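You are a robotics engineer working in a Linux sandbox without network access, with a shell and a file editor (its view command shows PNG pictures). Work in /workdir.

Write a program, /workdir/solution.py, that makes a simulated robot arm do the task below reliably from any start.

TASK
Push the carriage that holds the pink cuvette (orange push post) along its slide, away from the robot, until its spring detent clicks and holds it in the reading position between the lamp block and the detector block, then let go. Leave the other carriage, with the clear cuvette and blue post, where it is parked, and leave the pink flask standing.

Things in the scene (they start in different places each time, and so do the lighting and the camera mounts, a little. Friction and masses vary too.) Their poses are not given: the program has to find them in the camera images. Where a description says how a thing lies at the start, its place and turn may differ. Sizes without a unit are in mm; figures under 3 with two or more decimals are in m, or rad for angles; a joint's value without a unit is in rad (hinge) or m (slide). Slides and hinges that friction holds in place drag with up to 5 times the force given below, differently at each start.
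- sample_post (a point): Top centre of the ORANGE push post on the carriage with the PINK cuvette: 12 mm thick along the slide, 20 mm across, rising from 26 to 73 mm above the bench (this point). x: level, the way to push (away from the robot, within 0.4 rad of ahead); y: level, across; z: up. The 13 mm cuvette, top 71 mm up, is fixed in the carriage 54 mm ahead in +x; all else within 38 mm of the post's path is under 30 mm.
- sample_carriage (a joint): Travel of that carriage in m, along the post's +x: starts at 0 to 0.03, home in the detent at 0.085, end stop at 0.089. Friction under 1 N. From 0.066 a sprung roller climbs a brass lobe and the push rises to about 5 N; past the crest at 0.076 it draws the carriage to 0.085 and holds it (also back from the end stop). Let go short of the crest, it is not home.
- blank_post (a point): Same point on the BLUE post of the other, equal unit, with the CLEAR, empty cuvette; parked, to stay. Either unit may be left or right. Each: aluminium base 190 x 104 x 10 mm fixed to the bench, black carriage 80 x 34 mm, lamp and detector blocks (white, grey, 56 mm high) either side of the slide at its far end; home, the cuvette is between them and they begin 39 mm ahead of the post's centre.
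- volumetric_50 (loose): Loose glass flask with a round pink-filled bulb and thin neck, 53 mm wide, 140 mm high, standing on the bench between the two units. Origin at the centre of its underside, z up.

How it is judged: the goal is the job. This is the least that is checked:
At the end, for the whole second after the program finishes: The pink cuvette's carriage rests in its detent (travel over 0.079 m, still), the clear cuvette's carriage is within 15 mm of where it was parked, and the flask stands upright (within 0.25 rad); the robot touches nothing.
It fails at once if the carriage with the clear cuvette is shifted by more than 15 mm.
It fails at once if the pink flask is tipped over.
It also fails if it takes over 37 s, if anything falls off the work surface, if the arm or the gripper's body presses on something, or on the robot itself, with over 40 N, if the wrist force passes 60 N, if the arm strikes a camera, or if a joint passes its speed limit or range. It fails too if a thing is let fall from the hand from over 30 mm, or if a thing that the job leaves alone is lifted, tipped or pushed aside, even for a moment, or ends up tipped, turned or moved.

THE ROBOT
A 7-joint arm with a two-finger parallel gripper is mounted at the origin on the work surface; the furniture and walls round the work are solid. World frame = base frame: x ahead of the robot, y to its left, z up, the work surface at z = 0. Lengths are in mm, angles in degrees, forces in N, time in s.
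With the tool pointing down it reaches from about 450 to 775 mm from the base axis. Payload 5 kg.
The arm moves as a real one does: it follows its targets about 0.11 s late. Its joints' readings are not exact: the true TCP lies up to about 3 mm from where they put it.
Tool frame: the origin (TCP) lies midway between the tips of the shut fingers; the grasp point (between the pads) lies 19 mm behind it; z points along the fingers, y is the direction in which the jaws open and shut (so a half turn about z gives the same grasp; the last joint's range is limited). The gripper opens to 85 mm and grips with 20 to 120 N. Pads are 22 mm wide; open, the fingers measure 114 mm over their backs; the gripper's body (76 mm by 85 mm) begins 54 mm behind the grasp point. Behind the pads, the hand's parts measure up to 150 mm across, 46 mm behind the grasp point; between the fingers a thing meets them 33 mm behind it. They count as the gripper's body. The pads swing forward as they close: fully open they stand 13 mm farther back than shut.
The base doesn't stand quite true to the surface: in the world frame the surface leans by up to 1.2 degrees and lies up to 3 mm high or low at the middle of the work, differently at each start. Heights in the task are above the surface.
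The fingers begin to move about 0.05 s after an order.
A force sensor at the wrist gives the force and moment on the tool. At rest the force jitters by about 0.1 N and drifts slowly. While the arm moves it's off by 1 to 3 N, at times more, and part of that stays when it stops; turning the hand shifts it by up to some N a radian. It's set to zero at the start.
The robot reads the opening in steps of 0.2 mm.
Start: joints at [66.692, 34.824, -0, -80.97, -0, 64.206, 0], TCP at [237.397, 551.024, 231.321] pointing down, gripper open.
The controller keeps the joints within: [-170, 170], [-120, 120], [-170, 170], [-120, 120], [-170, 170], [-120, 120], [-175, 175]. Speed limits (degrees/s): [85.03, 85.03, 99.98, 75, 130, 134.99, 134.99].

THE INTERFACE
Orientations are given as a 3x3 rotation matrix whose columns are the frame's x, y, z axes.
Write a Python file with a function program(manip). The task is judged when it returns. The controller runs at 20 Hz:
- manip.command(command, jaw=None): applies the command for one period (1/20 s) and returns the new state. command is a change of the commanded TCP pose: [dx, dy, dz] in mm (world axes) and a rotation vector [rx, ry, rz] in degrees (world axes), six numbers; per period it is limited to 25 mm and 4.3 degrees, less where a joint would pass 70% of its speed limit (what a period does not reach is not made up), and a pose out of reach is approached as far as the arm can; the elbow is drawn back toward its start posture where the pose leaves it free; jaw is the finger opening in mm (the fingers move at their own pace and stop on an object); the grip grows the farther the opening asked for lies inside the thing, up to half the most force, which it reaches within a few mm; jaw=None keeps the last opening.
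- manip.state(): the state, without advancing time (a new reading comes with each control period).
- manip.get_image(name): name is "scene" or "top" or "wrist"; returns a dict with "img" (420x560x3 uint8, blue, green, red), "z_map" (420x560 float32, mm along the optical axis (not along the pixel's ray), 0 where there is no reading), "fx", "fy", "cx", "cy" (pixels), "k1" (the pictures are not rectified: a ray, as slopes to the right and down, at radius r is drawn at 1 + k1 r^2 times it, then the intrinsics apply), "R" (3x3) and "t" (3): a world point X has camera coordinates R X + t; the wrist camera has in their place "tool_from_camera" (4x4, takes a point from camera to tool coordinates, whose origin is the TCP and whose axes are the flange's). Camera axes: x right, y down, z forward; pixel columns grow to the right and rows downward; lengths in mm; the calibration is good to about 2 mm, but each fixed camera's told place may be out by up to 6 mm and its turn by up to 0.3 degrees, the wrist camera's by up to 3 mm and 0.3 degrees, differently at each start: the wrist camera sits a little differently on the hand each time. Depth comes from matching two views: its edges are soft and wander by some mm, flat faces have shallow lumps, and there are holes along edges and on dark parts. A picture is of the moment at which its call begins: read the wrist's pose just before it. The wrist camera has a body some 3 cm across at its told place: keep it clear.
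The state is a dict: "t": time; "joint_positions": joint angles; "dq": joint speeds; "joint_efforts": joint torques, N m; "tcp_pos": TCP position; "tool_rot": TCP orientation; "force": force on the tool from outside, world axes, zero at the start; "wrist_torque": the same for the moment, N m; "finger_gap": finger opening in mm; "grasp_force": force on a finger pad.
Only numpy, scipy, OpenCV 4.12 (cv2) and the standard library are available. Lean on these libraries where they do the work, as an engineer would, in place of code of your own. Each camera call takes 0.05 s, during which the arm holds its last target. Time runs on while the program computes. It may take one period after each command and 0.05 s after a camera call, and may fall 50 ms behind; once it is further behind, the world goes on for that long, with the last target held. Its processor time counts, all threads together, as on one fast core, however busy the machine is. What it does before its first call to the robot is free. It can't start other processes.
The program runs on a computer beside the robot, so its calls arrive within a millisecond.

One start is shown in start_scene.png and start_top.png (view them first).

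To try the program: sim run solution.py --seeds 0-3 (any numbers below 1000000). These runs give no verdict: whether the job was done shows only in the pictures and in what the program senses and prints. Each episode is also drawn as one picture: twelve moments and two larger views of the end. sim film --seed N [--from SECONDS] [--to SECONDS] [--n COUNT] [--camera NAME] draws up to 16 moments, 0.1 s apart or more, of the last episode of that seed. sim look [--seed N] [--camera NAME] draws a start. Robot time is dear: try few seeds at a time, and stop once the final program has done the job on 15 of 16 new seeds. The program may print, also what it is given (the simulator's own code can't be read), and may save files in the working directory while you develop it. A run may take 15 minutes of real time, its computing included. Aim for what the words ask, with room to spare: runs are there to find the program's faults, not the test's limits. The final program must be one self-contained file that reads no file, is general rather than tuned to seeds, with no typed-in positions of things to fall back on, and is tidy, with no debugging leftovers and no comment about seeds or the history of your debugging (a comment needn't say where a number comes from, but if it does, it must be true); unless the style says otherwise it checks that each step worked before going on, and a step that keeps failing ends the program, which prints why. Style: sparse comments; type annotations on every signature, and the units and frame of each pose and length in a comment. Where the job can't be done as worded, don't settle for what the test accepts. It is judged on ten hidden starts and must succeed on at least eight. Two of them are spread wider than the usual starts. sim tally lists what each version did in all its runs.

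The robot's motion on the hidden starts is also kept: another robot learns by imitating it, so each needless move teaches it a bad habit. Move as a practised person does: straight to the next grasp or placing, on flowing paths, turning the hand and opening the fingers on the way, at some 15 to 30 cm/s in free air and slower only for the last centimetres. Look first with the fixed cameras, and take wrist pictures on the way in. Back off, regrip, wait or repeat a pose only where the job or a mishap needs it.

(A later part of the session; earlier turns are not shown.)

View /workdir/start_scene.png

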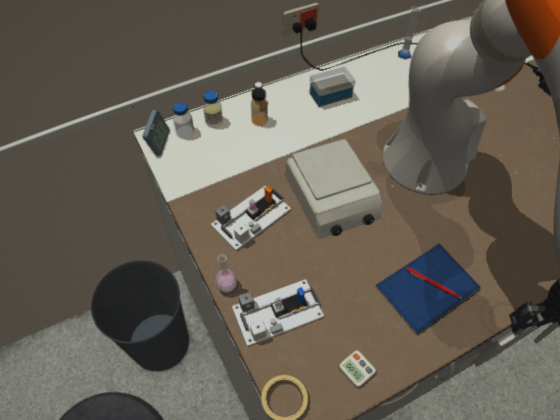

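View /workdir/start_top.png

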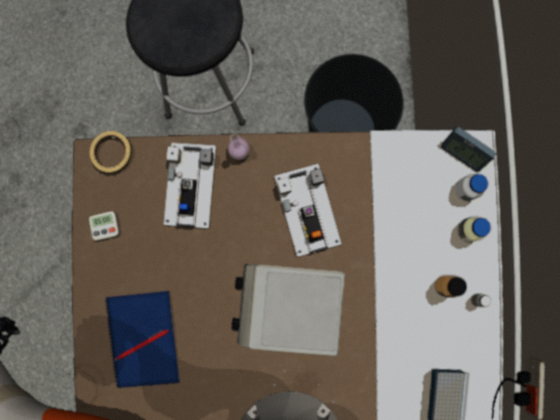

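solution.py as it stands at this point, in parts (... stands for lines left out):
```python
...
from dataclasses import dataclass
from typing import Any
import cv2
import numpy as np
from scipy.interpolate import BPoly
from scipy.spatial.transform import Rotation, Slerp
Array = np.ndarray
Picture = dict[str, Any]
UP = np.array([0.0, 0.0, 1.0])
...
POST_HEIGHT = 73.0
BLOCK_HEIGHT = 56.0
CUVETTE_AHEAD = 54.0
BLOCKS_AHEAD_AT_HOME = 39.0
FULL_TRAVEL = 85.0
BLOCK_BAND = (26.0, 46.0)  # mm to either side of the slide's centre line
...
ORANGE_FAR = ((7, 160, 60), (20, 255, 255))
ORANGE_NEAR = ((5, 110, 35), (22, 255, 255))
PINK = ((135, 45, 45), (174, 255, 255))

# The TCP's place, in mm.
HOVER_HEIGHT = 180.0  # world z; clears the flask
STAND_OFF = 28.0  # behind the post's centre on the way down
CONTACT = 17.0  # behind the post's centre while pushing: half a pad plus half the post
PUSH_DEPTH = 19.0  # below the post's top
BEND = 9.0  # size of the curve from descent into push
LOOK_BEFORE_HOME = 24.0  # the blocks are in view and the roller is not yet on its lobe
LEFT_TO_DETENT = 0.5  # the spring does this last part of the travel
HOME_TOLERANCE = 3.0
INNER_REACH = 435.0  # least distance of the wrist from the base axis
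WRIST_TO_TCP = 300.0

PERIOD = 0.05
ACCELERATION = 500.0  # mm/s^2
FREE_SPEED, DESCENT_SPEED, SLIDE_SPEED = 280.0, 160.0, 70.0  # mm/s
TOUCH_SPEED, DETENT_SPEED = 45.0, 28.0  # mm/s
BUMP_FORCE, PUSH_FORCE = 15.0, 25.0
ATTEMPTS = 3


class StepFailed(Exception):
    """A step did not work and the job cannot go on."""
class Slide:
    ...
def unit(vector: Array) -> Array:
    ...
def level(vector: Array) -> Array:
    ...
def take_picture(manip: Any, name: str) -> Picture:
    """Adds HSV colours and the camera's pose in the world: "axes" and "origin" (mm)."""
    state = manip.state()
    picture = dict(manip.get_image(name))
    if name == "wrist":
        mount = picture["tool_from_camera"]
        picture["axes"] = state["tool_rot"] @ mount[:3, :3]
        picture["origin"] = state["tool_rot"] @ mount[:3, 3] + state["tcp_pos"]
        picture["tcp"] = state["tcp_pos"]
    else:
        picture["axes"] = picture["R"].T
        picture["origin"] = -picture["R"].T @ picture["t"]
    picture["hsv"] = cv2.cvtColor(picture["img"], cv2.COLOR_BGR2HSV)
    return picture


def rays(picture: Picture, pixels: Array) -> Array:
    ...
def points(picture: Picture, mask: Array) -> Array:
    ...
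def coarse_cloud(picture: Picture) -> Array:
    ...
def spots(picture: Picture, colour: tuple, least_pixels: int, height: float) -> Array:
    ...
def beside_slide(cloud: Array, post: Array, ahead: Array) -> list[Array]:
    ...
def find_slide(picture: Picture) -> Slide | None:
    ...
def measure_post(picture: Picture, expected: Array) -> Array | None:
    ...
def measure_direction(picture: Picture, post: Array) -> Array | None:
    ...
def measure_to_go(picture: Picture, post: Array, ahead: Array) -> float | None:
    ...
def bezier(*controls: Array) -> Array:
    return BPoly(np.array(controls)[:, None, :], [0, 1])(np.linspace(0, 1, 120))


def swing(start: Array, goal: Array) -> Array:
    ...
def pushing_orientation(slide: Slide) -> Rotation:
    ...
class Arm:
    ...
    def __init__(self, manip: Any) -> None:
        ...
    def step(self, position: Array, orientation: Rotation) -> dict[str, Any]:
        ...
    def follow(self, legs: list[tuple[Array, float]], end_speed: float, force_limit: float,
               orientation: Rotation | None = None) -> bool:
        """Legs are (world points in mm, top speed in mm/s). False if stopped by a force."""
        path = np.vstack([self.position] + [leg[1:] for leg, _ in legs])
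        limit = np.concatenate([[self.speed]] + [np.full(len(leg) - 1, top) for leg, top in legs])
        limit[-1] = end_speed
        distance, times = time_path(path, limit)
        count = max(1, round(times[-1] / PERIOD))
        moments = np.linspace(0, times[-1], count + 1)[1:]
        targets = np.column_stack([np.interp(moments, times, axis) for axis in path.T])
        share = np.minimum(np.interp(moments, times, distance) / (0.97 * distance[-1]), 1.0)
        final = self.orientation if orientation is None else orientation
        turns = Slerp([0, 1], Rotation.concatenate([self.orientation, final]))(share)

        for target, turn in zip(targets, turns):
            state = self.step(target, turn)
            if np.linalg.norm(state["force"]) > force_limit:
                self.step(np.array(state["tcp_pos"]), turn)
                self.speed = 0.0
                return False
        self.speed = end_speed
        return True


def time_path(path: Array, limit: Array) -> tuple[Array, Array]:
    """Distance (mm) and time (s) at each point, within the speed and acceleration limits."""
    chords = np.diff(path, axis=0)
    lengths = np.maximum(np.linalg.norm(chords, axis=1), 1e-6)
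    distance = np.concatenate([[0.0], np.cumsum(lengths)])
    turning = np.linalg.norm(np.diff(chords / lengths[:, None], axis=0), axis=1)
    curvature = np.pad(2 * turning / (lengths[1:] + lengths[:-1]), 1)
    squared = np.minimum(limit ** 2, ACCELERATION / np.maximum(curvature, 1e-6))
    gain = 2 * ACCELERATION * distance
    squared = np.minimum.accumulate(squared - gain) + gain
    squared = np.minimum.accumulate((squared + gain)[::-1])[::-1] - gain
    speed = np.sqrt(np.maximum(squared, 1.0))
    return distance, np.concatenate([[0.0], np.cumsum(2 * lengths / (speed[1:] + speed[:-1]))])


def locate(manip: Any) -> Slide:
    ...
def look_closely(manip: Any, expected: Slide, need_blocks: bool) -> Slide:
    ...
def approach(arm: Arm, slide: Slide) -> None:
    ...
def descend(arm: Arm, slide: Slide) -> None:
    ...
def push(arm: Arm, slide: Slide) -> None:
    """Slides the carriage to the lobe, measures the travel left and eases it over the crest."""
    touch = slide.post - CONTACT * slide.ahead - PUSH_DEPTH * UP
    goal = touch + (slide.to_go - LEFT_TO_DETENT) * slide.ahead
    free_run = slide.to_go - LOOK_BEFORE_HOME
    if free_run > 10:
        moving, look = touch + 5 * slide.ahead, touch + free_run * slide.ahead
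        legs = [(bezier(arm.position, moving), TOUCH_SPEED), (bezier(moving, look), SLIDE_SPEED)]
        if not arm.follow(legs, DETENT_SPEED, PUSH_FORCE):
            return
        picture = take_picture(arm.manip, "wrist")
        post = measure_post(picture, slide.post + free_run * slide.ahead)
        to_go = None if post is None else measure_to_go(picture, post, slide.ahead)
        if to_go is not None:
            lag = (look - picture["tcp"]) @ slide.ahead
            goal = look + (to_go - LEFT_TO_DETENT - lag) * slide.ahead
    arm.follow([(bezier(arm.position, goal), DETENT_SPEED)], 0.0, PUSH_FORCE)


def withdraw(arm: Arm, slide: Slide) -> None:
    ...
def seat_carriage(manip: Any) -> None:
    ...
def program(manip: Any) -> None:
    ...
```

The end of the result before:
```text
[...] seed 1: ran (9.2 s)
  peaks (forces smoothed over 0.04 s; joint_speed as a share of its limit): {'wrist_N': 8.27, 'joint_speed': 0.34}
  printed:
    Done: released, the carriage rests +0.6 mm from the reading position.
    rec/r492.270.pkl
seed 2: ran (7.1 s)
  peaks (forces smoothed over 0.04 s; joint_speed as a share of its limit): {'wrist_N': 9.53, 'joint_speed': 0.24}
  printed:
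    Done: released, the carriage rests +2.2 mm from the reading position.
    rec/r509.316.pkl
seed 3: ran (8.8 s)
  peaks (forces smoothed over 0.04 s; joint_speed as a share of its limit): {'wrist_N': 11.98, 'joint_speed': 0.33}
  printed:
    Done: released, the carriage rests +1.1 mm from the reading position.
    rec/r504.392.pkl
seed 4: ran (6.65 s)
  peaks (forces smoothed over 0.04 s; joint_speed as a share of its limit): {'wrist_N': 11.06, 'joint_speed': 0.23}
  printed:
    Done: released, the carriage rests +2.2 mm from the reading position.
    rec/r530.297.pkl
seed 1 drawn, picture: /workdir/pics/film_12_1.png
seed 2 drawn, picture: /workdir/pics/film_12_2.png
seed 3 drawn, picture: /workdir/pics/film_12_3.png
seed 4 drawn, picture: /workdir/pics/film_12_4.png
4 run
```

```bash
cd /workdir; cat > a.py <<'E'
import pickle,glob,sys,cv2,numpy as np,solution as S
class M:
    def __init__(s,st,p):s.s,s.p=st,p
    def state(s):return s.s
    def get_image(s,n):return s.p
hd=lambda a:round(float(np.degrees(np.arctan2(a[1],a[0]))),1)
rows=[]
for f in sorted(glob.glob('rec/*.pkl')):
    log,pics=pickle.load(open(f,'rb'))
    s=S.find_slide(S.take_picture(M(None,pics[0][2]),'top'));print(f,s.post.round(),hd(s.ahead),round(s.to_go,1),'q4min',min(r['joint_positions'][3] for c,r in log).round(1))
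    u=s.ahead;v=np.cross(S.UP,u);e=s.post
    for i,(n,st,w) in enumerate(pics[1:]):
        p=S.take_picture(M(st,w),'wrist');po=S.measure_post(p,e if i==0 else st['tcp_pos']*[1,1,0]+u*20+[0,0,73]);a=S.measure_direction(p,po);g=S.measure_to_go(p,po,a)
        print('  ',st['t'],po.round(1),'along',((po-s.post)@u).round(1),'rel tcp',((po-st['tcp_pos'])@np.c_[u,v,S.UP]).round(1),hd(a),g)
    rows.append(np.hstack([w['img'] for n,st,w in pics[1:4]]))
    if len(sys.argv)>1 and sys.argv[1] in f:
        pr=log[0][1]
        for c,r in log[1:]:
            print(round(r['t'],2),np.round(np.linalg.norm(c[:3])*20),np.round(np.linalg.norm(r['tcp_pos']-pr['tcp_pos'])/(r['t']-pr['t'])),((r['tcp_pos']-s.post)@np.c_[u,v,S.UP]).round(1),(r['force']@np.c_[u,v,S.UP]).round(1),round(r['finger_gap']));pr=r
cv2.imwrite('w.png',np.vstack(rows[-4:]))
E
python3 a.py 509.316
```

View /workdir/w.png

View /workdir/pics/film_12_3.png

```text
rec/r492.270.pkl [ 422. -283.   73.] 38.3 82.1 q4min -102.8
   4.15 [ 426.9 -294.    76.4] along -2.4 rel tcp [  21.6  -12.1 -109.2] 40.5 None
   6.25 [ 468.2 -259.3   75.2] along 51.6 rel tcp [18.5  0.3 17.8] 40.5 29.16265214138383
   7.85 [ 491.6 -240.4   75.2] along 81.5 rel tcp [ 31.7   0.1 -38.5] 41.1 0.5575076681167985
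rec/r504.392.pkl [ 395. -206.   73.] 16.9 81.1 q4min -115.9
   3.75 [ 397.1 -205.1   68.5] along 2.4 rel tcp [  26.9   -1.6 -117.7] 17.4 None
   5.9 [ 449.1 -189.1   69.8] along 56.8 rel tcp [19.9 -0.1 20.3] 18.3 27.40920670427117
   7.45 [ 475.3 -180.2   70.3] along 84.5 rel tcp [ 32.4   0.8 -35.4] 17.6 1.0568055799409137
rec/r509.316.pkl [543. 156.  73.] -46.8 65.4 q4min -96.1
   2.3 [540.2 151.   74.9] along 1.4 rel tcp [  32.7   -7.4 -112.7] -46.9 None
   4.2 [564.7 124.9  74.6] along 37.2 rel tcp [17.2  0.2 18.7] -46.6 27.6438331303317
   5.75 [583.2 104.8  74.4] along 64.5 rel tcp [ 29.2  -0.4 -37.8] -46.7 2.210152494229334
0.15 47.0 15.0 [-496.6   48.2  158.3] [-1.  -0.3 -0.1] 80
0.2 47.0 33.0 [-495.    48.7  158.3] [-0.6 -0.2 -0.1] 73
0.25 70.0 43.0 [-493.    49.4  158.3] [ 0.  -0.2  0.3] 66
0.3 111.0 55.0 [-490.4   50.2  158.3] [-1.3 -0.6 -0.3] 59
0.35 140.0 78.0 [-486.7   51.4  158.3] [-1.5 -1.1 -0.3] 52
0.4 163.0 108.0 [-481.5   52.9  158.3] [-1.6 -0.7 -0.7] 44
0.45 188.0 136.0 [-475.    54.8  158.3] [-0.6 -0.4 -0.7] 36
0.5 214.0 162.0 [-467.1   57.   158.3] [-0.8 -0.5 -0.1] 28
0.55 239.0 187.0 [-458.1   59.3  158.2] [-1.4  0.4  0.4] 20
0.6 264.0 213.0 [-447.7   61.8  158.1] [-1.8 -0.6 -0.2] 12
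0.65 279.0 238.0 [-436.1   64.4  158. ] [-2.4 -0.   0.1] 5
0.7 281.0 259.0 [-423.5   67.   158. ] [-0.1  1.   0.6] 0
0.75 281.0 272.0 [-410.1   69.4  157.8] [ 0.4 -0.1 -0.4] 0
0.8 281.0 277.0 [-396.3   71.5  157.7] [-0.3 -0.2  1.5] 0
0.85 281.0 280.0 [-382.5   73.3  157.5] [0.  0.1 0.2] 0
0.9 281.0 280.0 [-368.6   74.8  157.3] [ 1.4 -0.2  0.4] 0
0.95 281.0 281.0 [-354.6   75.9  157. ] [-0.1 -0.2  0.3] 0
1.0 281.0 280.0 [-340.6   76.7  156.7] [-0.3  0.4  1. ] 0
1.05 281.0 281.0 [-326.5   77.1  156.4] [ 0.4 -0.4  0.3] 0
1.1 281.0 280.0 [-312.5   77.3  156. ] [ 0.4 -0.1  0.5] 0
1.15 281.0 281.0 [-298.5   77.   155.6] [ 0.3 -0.7  1.3] 0
1.2 281.0 280.0 [-284.5   76.5  155.1] [-0.5 -1.  -0.2] 0
1.25 281.0 280.0 [-270.5   75.6  154.6] [ 0.3 -0.6 -0.7] 0
1.3 281.0 281.0 [-256.6   74.4  154. ] [ 1.3 -1.1 -0.4] 0
1.35 281.0 281.0 [-242.6   72.8  153.4] [-0.6 -1.3 -1.3] 0
1.4 281.0 281.0 [-228.8   70.9  152.7] [ 1.6 -0.4 -1.5] 0
1.45 281.0 280.0 [-214.9   68.6  151.9] [-0.2  0.2 -1.4] 0
1.5 281.0 280.0 [-201.2   66.   151.1] [ 0.9 -0.2 -0.9] 0
1.55 281.0 281.0 [-187.5   63.1  150.2] [-0.2  0.3 -0.9] 0
1.6 281.0 281.0 [-173.9   59.8  149.1] [-0.7  0.6 -0.4] 0
1.65 281.0 281.0 [-160.4   56.2  147.9] [-0.4 -0.4 -0.1] 0
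1.7 281.0 281.0 [-147.    52.3  146.6] [ 0.5 -0.5 -0.7] 0
1.75 281.0 280.0 [-133.7   48.1  145.2] [ 0.5 -1.  -0.3] 0
1.8 281.0 281.0 [-120.5   43.5  143.5] [-0.4 -0.4 -0.2] 0
1.85 277.0 280.0 [-107.5   38.6  141.7] [-0.1 -0.1 -0.4] 0
1.9 256.0 279.0 [-94.8  33.4 139.5] [ 0.2 -1.3  1.9] 0
1.95 230.0 270.0 [-82.6  28.2 137.2] [-0.6 -1.8  0.1] 0
2.0 205.0 252.0 [-71.4  23.  134.5] [-0.9 -1.2 -0.1] 0
2.05 180.0 230.0 [-61.4  18.2 131.7] [ 1.4 -1.3  0.3] 0
2.1 155.0 206.0 [-52.6  13.7 128.7] [ 0.9 -0.7 -0.4] 0
2.15 130.0 180.0 [-45.2   9.8 125.4] [ 0.7 -1.4 -0.1] 0
2.2 105.0 154.0 [-39.2   6.5 121.9] [ 0.  -0.9 -0.4] 0
2.25 84.0 130.0 [-34.5   3.8 118.3] [ 0.6 -2.1  0.2] 0
2.3 76.0 105.0 [-31.3   2.  114.6] [ 1.1 -1.   0.1] 0
2.4 157.0 70.0 [-28.5   0.3 108.4] [-0.4 -1.2  1.8] 0
2.45 157.0 78.0 [-2.810e+01  1.000e-01  1.045e+02] [-0.4 -0.9  1.7] 0
2.5 157.0 121.0 [-27.9  -0.   98.5] [-0.3 -0.6  0.8] 0
2.55 157.0 144.0 [-27.8  -0.5  91.3] [-0.7 -1.1  0.8] 0
2.6 157.0 151.0 [-27.6  -1.   83.7] [-0.3 -0.5  0.5] 0
2.65 157.0 155.0 [-27.5  -1.6  76. ] [-0.6 -0.5 -0.4] 0
2.7 157.0 156.0 [-27.3  -2.3  68.3] [-0.4 -1.1  0. ] 0
2.75 157.0 157.0 [-27.2  -2.9  60.5] [-0.9 -0.2 -0.7] 0
2.8 157.0 156.0 [-27.   -3.4  52.7] [-0.6 -1.2 -1. ] 0
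2.85 157.0 157.0 [-26.9  -3.9  44.9] [-1.1 -0.9 -0.2] 0
2.9 157.0 156.0 [-26.8  -4.3  37.1] [-1.4 -0.6 -0.4] 0
2.95 156.0 157.0 [-26.7  -4.6  29.2] [-0.3 -1.   0.2] 0
3.0 138.0 155.0 [-26.6  -4.8  21.5] [ 0.  -0.9 -0. ] 0
3.05 114.0 149.0 [-26.6  -5.1  14. ] [ 0.2 -1.3 -0.5] 0
3.1 90.0 134.0 [-26.6  -5.2   7.3] [-0.4 -0.4 -1.2] 0
3.15 66.0 113.0 [-26.6  -5.3   1.7] [ 0.1 -0.5 -0.5] 0
3.2 47.0 90.0 [-26.6  -5.4  -2.8] [-0.4 -1.1 -0.8] 0
3.25 44.0 70.0 [-26.6  -5.4  -6.3] [-0.6 -1.  -0.5] 0
3.3 44.0 55.0 [-26.4  -5.4  -9. ] [-0.2 -0.9 -0.2] 0
3.35 44.0 48.0 [-25.9  -5.4 -11.3] [-0.2 -0.6  0.1] 0
3.4 44.0 44.0 [-25.   -5.4 -13.3] [-0.7 -0.5 -0.2] 0
3.45 44.0 42.0 [-23.6  -5.4 -14.9] [-1.  -0.6 -0.4] 0
3.5 44.0 41.0 [-21.8  -5.4 -16. ] [-0.5 -0.8 -0.2] 0
3.55 46.0 42.0 [-19.8  -5.4 -16.6] [-0.4 -0.5 -0.2] 0
3.6 46.0 44.0 [-17.6  -5.4 -16.9] [-0.4 -0.7  0.2] 0
3.65 46.0 43.0 [-15.5  -5.4 -17. ] [-1.7 -1.3  1.6] 0
3.7 57.0 45.0 [-13.2  -5.4 -17. ] [-2.  -1.5  2. ] 0
3.75 71.0 49.0 [-10.8  -5.4 -17. ] [-2.9 -1.6  2. ] 0
3.8 71.0 58.0 [ -7.8  -5.4 -17.1] [-2.8 -1.3  2. ] 0
3.85 71.0 66.0 [ -4.6  -5.4 -17.1] [-2.6 -1.8  1.7] 0
3.9 71.0 69.0 [ -1.1  -5.5 -17.1] [-2.5 -1.6  0.7] 0
3.95 71.0 71.0 [  2.4  -5.5 -17.1] [-2.1 -1.4  0.2] 0
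4.0 71.0 70.0 [  5.9  -5.5 -17.1] [-2.3 -1.1 -0.6] 0
4.05 71.0 71.0 [  9.5  -5.5 -17.1] [-1.2 -1.5 -1.4] 0
4.1 71.0 71.0 [ 13.   -5.6 -17.1] [-1.9 -2.  -1.3] 0
4.15 65.0 71.0 [ 16.6  -5.6 -17.2] [-2.5 -2.3 -1.1] 0
4.2 41.0 68.0 [ 20.   -5.6 -17.2] [-2.1 -1.8 -1. ] 0
4.3 28.0 47.0 [ 24.6  -5.6 -17.1] [-1.3 -1.1 -1.3] 0
4.35 28.0 23.0 [ 25.8  -5.6 -17.2] [-2.  -1.6 -1.3] 0
4.4 28.0 24.0 [ 27.   -5.6 -17.2] [-2.  -1.6 -1. ] 0
4.45 28.0 27.0 [ 28.3  -5.6 -17.1] [-2.2 -1.2 -0.8] 0
4.5 28.0 27.0 [ 29.7  -5.6 -17.1] [-2.6 -1.4 -0.7] 0
4.55 28.0 26.0 [ 31.   -5.6 -17.1] [-7.2 -1.9  1.7] 0
4.6 28.0 19.0 [ 31.9  -5.6 -17.2] [-10.4  -2.3   3.9] 0
4.65 28.0 26.0 [ 33.2  -5.6 -17.2] [-8.4 -2.7  2.8] 0
4.7 28.0 29.0 [ 34.7  -5.6 -17.2] [-7.1 -2.7  1.9] 0
4.75 28.0 29.0 [ 36.2  -5.7 -17.2] [-6.3 -2.2  0.7] 0
4.8 28.0 29.0 [ 37.6  -5.7 -17.2] [-5.6 -2.  -0.2] 0
4.85 28.0 29.0 [ 39.   -5.7 -17.2] [-5.1 -2.1 -0.9] 0
4.9 28.0 28.0 [ 40.5  -5.7 -17.2] [-4.2 -2.4 -1.2] 0
4.95 28.0 29.0 [ 41.9  -5.7 -17.2] [-3.8 -2.4 -1.9] 0
5.0 27.0 29.0 [ 43.3  -5.7 -17.2] [-3.5 -2.4 -2.8] 0
5.05 13.0 28.0 [ 44.7  -5.7 -17.2] [-1.9 -1.8 -1.2] 0
5.1 14.0 24.0 [ 45.9  -5.6 -17.2] [-0.1 -1.1 -1.4] 0
5.15 40.0 10.0 [ 46.4  -5.6 -17.1] [ 0.7 -0.8 -0.3] 0
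5.2 65.0 15.0 [ 45.7  -5.5 -16.7] [ 0.3 -0.7 -1.1] 0
5.25 91.0 39.0 [ 44.2  -5.6 -15.6] [-0.1 -0.5 -1.3] 0
5.3 117.0 62.0 [ 42.2  -5.6 -13.1] [-0.7 -0.7 -1.9] 0
5.35 144.0 89.0 [40.4 -5.6 -9.1] [-0.8 -0.7 -1.8] 0
5.4 163.0 115.0 [38.8 -5.5 -3.5] [-1.5 -0.2 -1.1] 0
5.45 163.0 138.0 [37.5 -5.5  3.2] [-0.7 -1.1 -1.1] 0
5.5 145.0 153.0 [36.6 -5.5 10.8] [-1.4 -1.5 -0.2] 0
5.55 119.0 152.0 [36.  -5.4 18.4] [-1.1 -1.   0.8] 0
5.6 93.0 139.0 [35.6 -5.3 25.4] [-1.2 -0.2  1.2] 0
5.65 66.0 117.0 [35.5 -5.3 31.2] [-0.8 -0.6  0.8] 0
5.7 38.0 93.0 [35.3 -5.3 35.9] [-0.2 -0.4  1.2] 0
5.75 17.0 67.0 [35.2 -5.3 39.2] [-0.  -0.7  1. ] 0
rec/r530.297.pkl [468. 279.  73.] 0.7 67.3 q4min -99.9
   1.8 [476.7 278.1  73. ] along 8.9 rel tcp [  38.    -4.7 -115.8] 0.3 None
   3.75 [517.  278.1  72.8] along 49.3 rel tcp [19.8 -0.1 18.9] -0.1 27.743335403390972
   5.3 [544.  277.8  72.3] along 76.2 rel tcp [ 31.4  -0.9 -38. ] -0.1 2.2324095447745265
```

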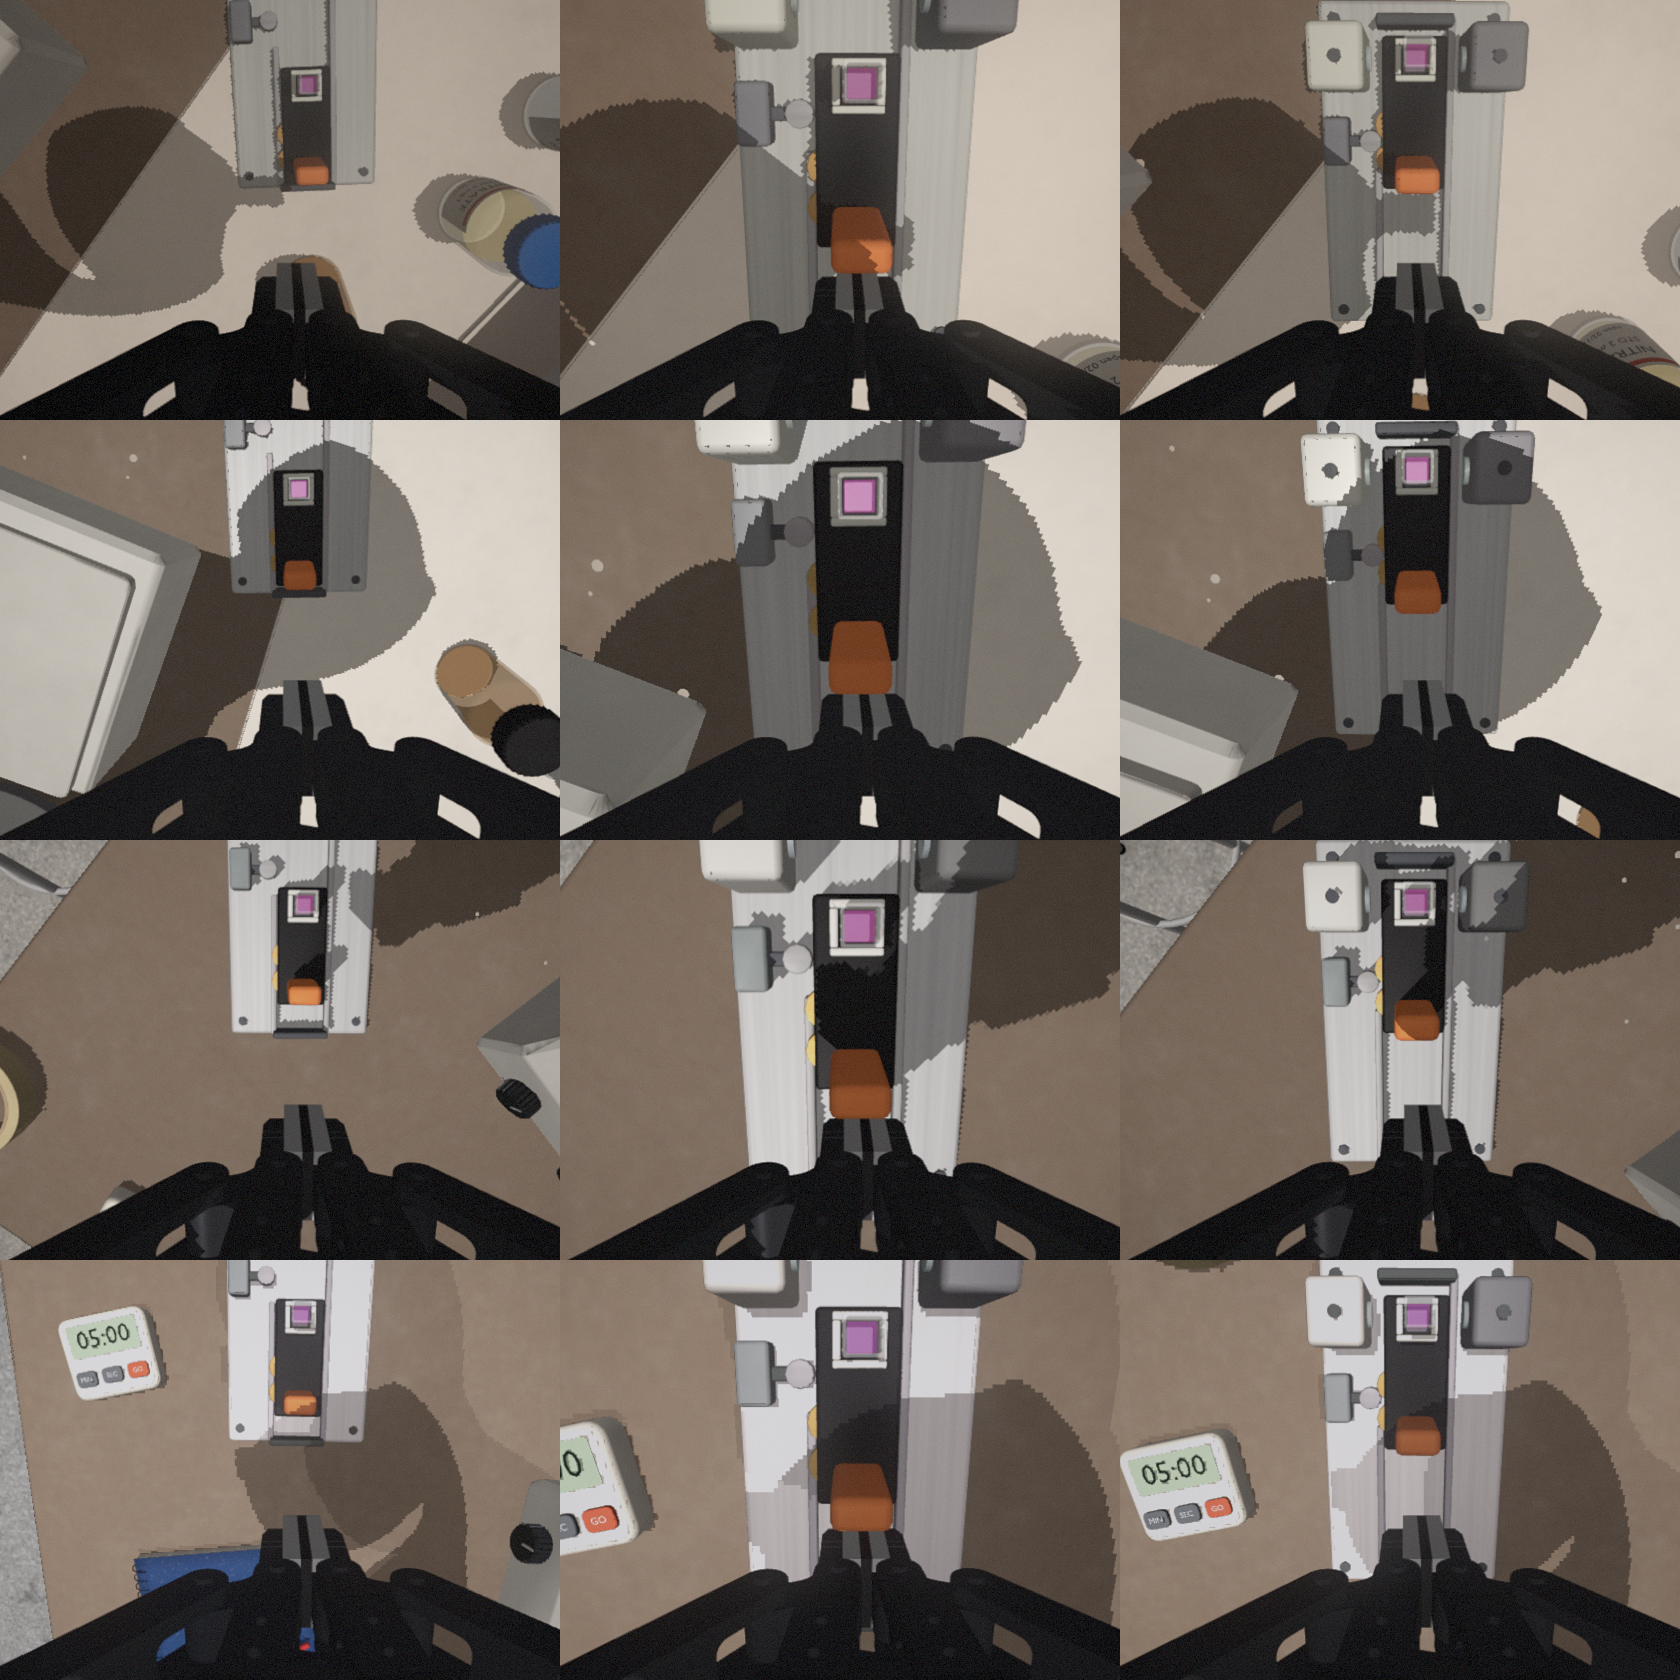

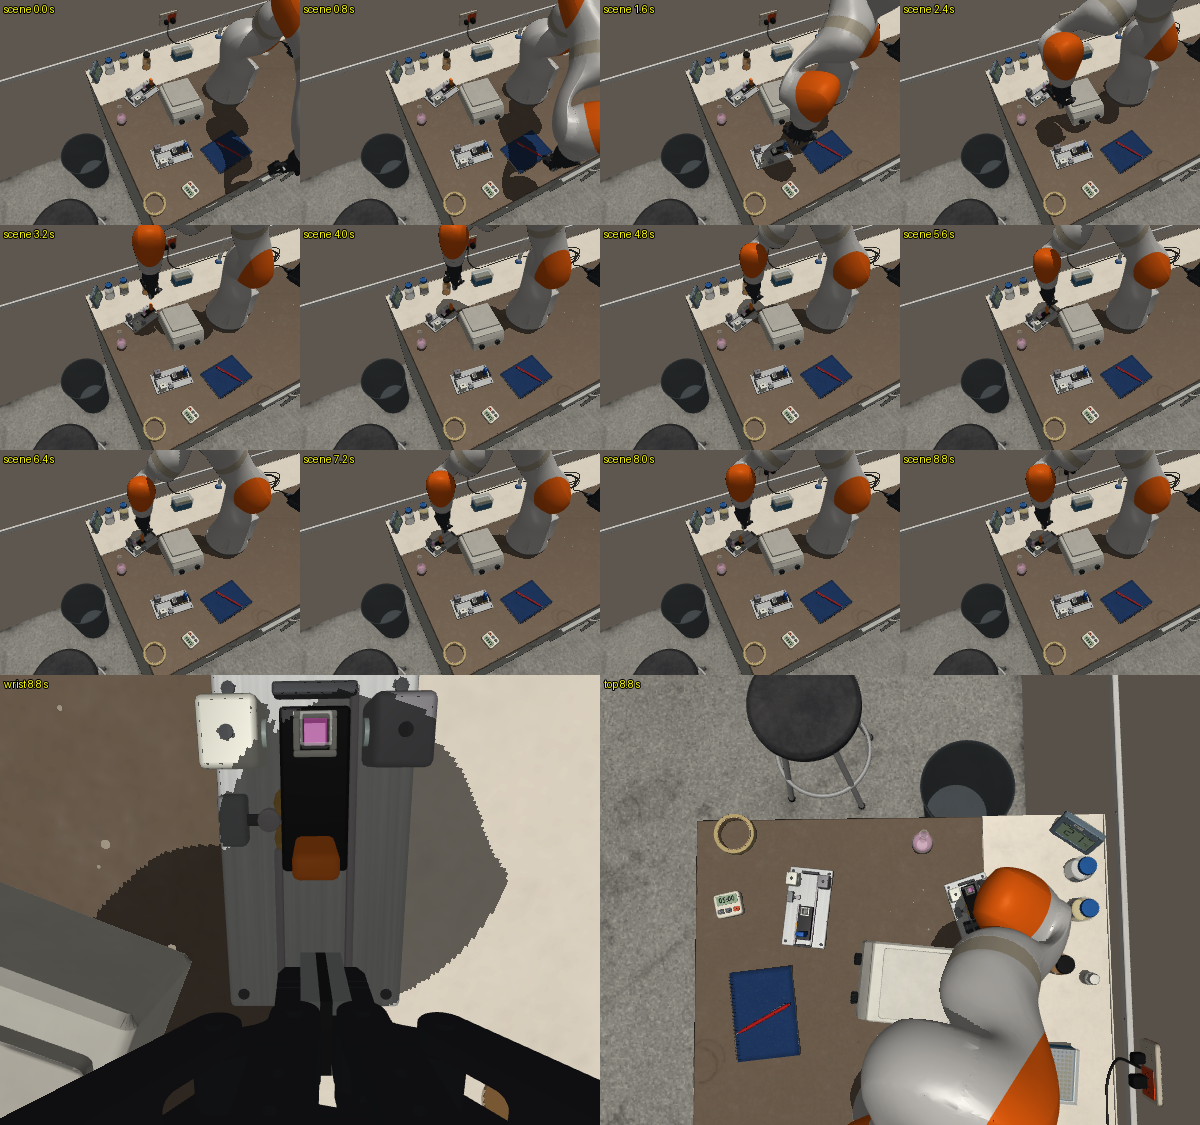

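```bash
cd /workdir; cat > b.py <<'E'
import pickle,glob,sys,cv2,numpy as np,solution as S
class M:
    def __init__(s,st,p):s.s,s.p=st,p
    def state(s):return s.s
    def get_image(s,n):return s.p
sets=[[(st,w) for n,st,w in pickle.load(open(f,'rb'))[1][1:]] for f in sorted(glob.glob('rec/*.pkl'))]+[pickle.load(open(f'ex/e{k}.pkl','rb'))['pics'] for k in (0,1)]
for ps in sets:
    print()
    u=None
    for st,w in ps:
        p=S.take_picture(M(st,w),'wrist');x=S.unit(S.level(st['tool_rot'][:,0]));po=S.measure_post(p,st['tcp_pos']*[1,1,0]+x*25+[0,0,73]);a=S.measure_direction(p,po)
        if u is None:u=a;p0=po
        strips=S.beside_slide(S.coarse_cloud(p),po,u)
        out=[]
        for tol,pc in((4,1),(2,1),(2,5),(1.5,2)):
            tops=[s[np.abs(s[:,2]+17)<tol,0] for s in strips]
            if min(map(len,tops))>20:out.append(round(float((po-p0)@u+np.mean([np.percentile(t,pc) for t in tops])-39),1))
        if out:print(round((po-p0)@u,1),out,[len(t) for t in tops],[np.percentile(s[:,2],97).round(1) for s in strips])
# clutter heights
d=pickle.load(open('data/g1_15916.pkl','rb'))
for n in('top','scene'):
  P=S.points(S.take_picture(M(None,d[n]),n),np.ones((420,560)))
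  P=P[(P[:,0]>250)&(P[:,0]<700)&(P[:,1]<-320)&(P[:,1]>-520)&(P[:,2]>70)]
  from scipy.cluster.hierarchy import fclusterdata
  l=fclusterdata(P[:,:2],12,'distance')
  for j in set(l):
    q=P[l==j]
    if len(q)>10:print(n,len(q),q.min(0).round(),q.max(0).round())
for st,w in (sets[1][0],sets[0][0]):
  P=S.coarse_cloud(S.take_picture(M(st,w),'wrist'));P=P[(P[:,2]>80)&(P[:,2]<165)];l=fclusterdata(P[::3,:2],6,'distance')
  for j in set(l):
    q=P[::3][l==j]
    if len(q)>10:print('w',len(q),q.min(0).round(),q.max(0).round())
E
python3 b.py; sim film --seed 1 --from 4.5 --to 6 --n 6 --camera scene
```

```text

54.0 [83.2, 83.6, 84.5, 84.4] [341, 164] [np.float64(-17.4), np.float64(-18.0)]
84.0 [84.6, 84.6, 85.7, 85.4] [542, 361] [np.float64(-16.6), np.float64(-17.2)]

54.4 [81.9, 81.9, 82.4, 82.3] [464, 399] [np.float64(-15.4), np.float64(-15.3)]
82.1 [83.2, 83.2, 84.4, 83.6] [626, 615] [np.float64(-14.9), np.float64(-14.8)]

35.8 [63.4, 63.9, 64.5, 64.3] [628, 528] [np.float64(-16.3), np.float64(-16.9)]
63.1 [65.3, 65.7, 67.0, 66.2] [680, 597] [np.float64(-15.7), np.float64(-16.5)]

40.3 [68.0, 68.7, 69.3, 69.2] [321, 401] [np.float64(-17.5), np.float64(-17.1)]
67.3 [69.5, 69.6, 71.2, 70.4] [532, 659] [np.float64(-16.8), np.float64(-16.2)]

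23.5 [55.4, 55.6, 56.0, 56.0] [311, 261] [np.float64(-16.5), np.float64(-17.4)]
43.4 [56.2, 56.5, 57.6, 57.0] [1378, 1312] [np.float64(-15.3), np.float64(-16.3)]
57.2 [56.3, 56.6, 57.9, 57.1] [1484, 1394] [np.float64(-15.4), np.float64(-16.3)]
57.1 [57.1, 57.3, 58.8, 58.0] [851, 776] [np.float64(-15.5), np.float64(-16.4)]
57.1 [57.7, 58.0, 59.0, 58.4] [547, 482] [np.float64(-15.6), np.float64(-16.6)]

44.0 [64.4, 64.8, 65.6, 65.2] [1009, 889] [np.float64(-15.7), np.float64(-16.3)]
64.2 [65.0, 65.4, 66.7, 66.0] [1349, 1242] [np.float64(-15.6), np.float64(-16.3)]
67.4 [65.1, 65.5, 66.8, 66.1] [1356, 1237] [np.float64(-15.6), np.float64(-16.4)]
65.5 [65.7, 65.8, 67.4, 66.6] [795, 706] [np.float64(-15.7), np.float64(-16.5)]
65.6 [65.8, 66.5, 67.5, 67.2] [517, 453] [np.float64(-15.7), np.float64(-16.6)]
top 394 [ 545. -440.   70.] [ 591. -386.  109.]
top 354 [ 450. -440.   70.] [ 492. -385.  110.]
top 13300 [ 250. -504.   70.] [ 700. -477.  382.]
top 167 [ 637. -449.   70.] [ 684. -377.   83.]
top 278 [ 323. -381.   70.] [ 368. -330.  120.]
scene 232 [ 326. -400.   70.] [ 383. -329.  115.]
scene 92 [ 639. -466.   70.] [ 698. -373.   80.]
scene 13038 [ 250. -512.   70.] [ 700. -391.  400.]
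w 368 [ 329. -377.   80.] [ 372. -343.  112.]
w 2851 [ 215. -126.   80.] [397. -28. 139.]
w 106 [ 358. -128.   80.] [ 389. -108.   92.]
w 462 [ 451. -444.   80.] [ 500. -395.  114.]
w 27 [ 416. -501.   80.] [ 433. -487.  107.]
picture: /workdir/pics/part_0_1.png
```

```bash
cd /workdir; python3 - <<'E'
s=open('solution.py').read()
def r(a,b):
    global s
    assert a in s,a
    s=s.replace(a,b)
r("LEFT_TO_DETENT = 0.5  # the spring does this last part of the travel","OVERTRAVEL = 1.5  # soft depth edges make the travel left read short, and the fingers give")
r("slide.to_go - LEFT_TO_DETENT","slide.to_go + OVERTRAVEL")
r("to_go - LEFT_TO_DETENT - lag","to_go + OVERTRAVEL - lag")
r("LOOK_BEFORE_HOME = 24.0","LOOK_BEFORE_HOME = 23.0")
r("np.linspace(0, 1, 120)","np.linspace(0, 1, 400)")
r("ACCELERATION = 500.0  # mm/s^2\n","ACCELERATION = 500.0  # mm/s^2\nTURN_RATE = 1.2  # rad/s\n")
r("""        limit[-1] = end_speed
        distance, times = time_path(path, limit)
""","""        limit[-1] = end_speed
        final = self.orientation if orientation is None else orientation
        distance, speed, times = time_path(path, limit, (final * self.orientation.inv()).magnitude())
""")
r("""        share = np.minimum(np.interp(moments, times, distance) / (0.97 * distance[-1]), 1.0)
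        final = self.orientation if orientation is None else orientation
""","""        share = np.interp(moments, times, distance / distance[-1])
""")
r("self.speed = end_speed\n","self.speed = float(speed[-1])\n")
r('''def time_path(path: Array, limit: Array) -> tuple[Array, Array]:
    """Distance (mm) and time (s) at each point, within the speed and acceleration limits."""''','''def time_path(path: Array, limit: Array, turn: float) -> tuple[Array, Array, Array]:
    """Distance (mm), speed (mm/s) and time (s) at each point; the hand turns by turn (rad) on the way."""''')
r("    squared = np.minimum(limit ** 2,","    limit = np.minimum(limit, TURN_RATE * distance[-1] / max(turn, 1e-6))\n    squared = np.minimum(limit ** 2,")
r("return distance, np.concatenate([[0.0], np.cumsum(2","return distance, speed, np.concatenate([[0.0], np.cumsum(2")
r("""        picture["origin"] = -picture""","""        picture["origin"] = -picture""")
r('''"""Adds HSV colours and the camera's pose in the world: "axes" and "origin" (mm)."""''','''"""Adds "hsv", the camera's world pose ("axes", "origin" in mm) and, for the wrist, "tcp" (mm)."""''')
open('solution.py','w').write(s)
s=s.replace("    arm.follow([(bezier(arm.position, goal), DETENT_SPEED)]","    if free_run > 10: goal = goal - 14*slide.ahead\n    arm.follow([(bezier(arm.position, goal), DETENT_SPEED)]")
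open('short.py','w').write(s)
E
sim run short.py --seeds 6; rm rec/*; cat solution.py tail.txt > dev.py; sim run dev.py --seeds 7-10; python3 a.py
```

View /workdir/w.png

```text
seed 6: ran (8.95 s)
  peaks (forces smoothed over 0.04 s; joint_speed as a share of its limit): {'wrist_N': 9.88, 'joint_speed': 0.25}
  printed:
    The carriage is 14.5 mm short of its detent.
    Done: released, the carriage rests -0.1 mm from the reading position.
seed 6 drawn, picture: /workdir/pics/film_13_6.png
1 run
seed 7: ran (8.6 s)
  peaks (forces smoothed over 0.04 s; joint_speed as a share of its limit): {'wrist_N': 11.73, 'joint_speed': 0.31}
  printed:
    Done: released, the carriage rests +0.8 mm from the reading position.
    rec/r501.814.pkl
seed 8: ran (6.75 s)
  peaks (forces smoothed over 0.04 s; joint_speed as a share of its limit): {'wrist_N': 9.75, 'joint_speed': 0.25}
  printed:
    Done: released, the carriage rests +0.2 mm from the reading position.
    rec/r518.649.pkl
seed 9: ran (8.25 s)
  peaks (forces smoothed over 0.04 s; joint_speed as a share of its limit): {'wrist_N': 9.59, 'joint_speed': 0.31}
  printed:
    Done: released, the carriage rests +0.2 mm from the reading position.
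    rec/r517.356.pkl
seed 10: ran (6.9 s)
  peaks (forces smoothed over 0.04 s; joint_speed as a share of its limit): {'wrist_N': 9.36, 'joint_speed': 0.24}
  printed:
    Done: released, the carriage rests +0.0 mm from the reading position.
    rec/r508.659.pkl
seed 7 drawn, picture: /workdir/pics/film_17_7.png
seed 8 drawn, picture: /workdir/pics/film_17_8.png
seed 9 drawn, picture: /workdir/pics/film_17_9.png
seed 10 drawn, picture: /workdir/pics/film_17_10.png
4 run
rec/r501.814.pkl [ 489. -204.   73.] -39.6 68.9 q4min -104.1
   3.65 [ 488.8 -208.1   71.9] along 2.5 rel tcp [  31.2   -6.6 -114.1] -41.1 None
   5.65 [ 520.7 -235.9   71.8] along 44.7 rel tcp [19.3 -0.7 19. ] -40.2 27.556450055528515
   7.25 [ 542.1 -254.2   71.7] along 72.9 rel tcp [ 30.2  -0.6 -37.5] -40.4 0.8386782374873434
rec/r508.659.pkl [542. 231.  73.] -18.9 53.8 q4min -91.9
   2.1 [544.6 229.4  74. ] along 3.4 rel tcp [  33.7   -3.4 -113.9] -19.1 None
   3.85 [569.  221.1  74. ] along 29.1 rel tcp [17.7  0.2 19.1] -19.8 29.472124732409355
   5.55 [597.7 210.2  73.3] along 59.9 rel tcp [ 29.3  -0.9 -38. ] -19.4 0.015167955585823734
rec/r517.356.pkl [534. -81.  73.] 3.7 66.0 q4min -102.8
   3.2 [531.7 -87.7  74.4] along -2.7 rel tcp [  24.   -10.3 -112. ] 3.5 None
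   5.2 [571.3 -84.4  73.5] along 37.1 rel tcp [19.4  0.7 18.2] 4.0 29.776009352385927
   6.9 [602.3 -83.   73.2] along 68.1 rel tcp [ 30.9   0.3 -38.5] 4.2 0.16894364510515203
rec/r518.649.pkl [446. 245.  73.] -11.3 70.0 q4min -106.1
   1.85 [450.8 246.9  75. ] along 4.7 rel tcp [  34.    -0.8 -113.8] -12.2 None
   3.85 [493.1 238.7  74.1] along 47.8 rel tcp [18.8  0.7 18.2] -12.1 25.711799114729985
   5.4 [519.4 232.4  74.1] along 74.8 rel tcp [ 30.4  -0.2 -38.1] -11.7 0.18117214632313505
```

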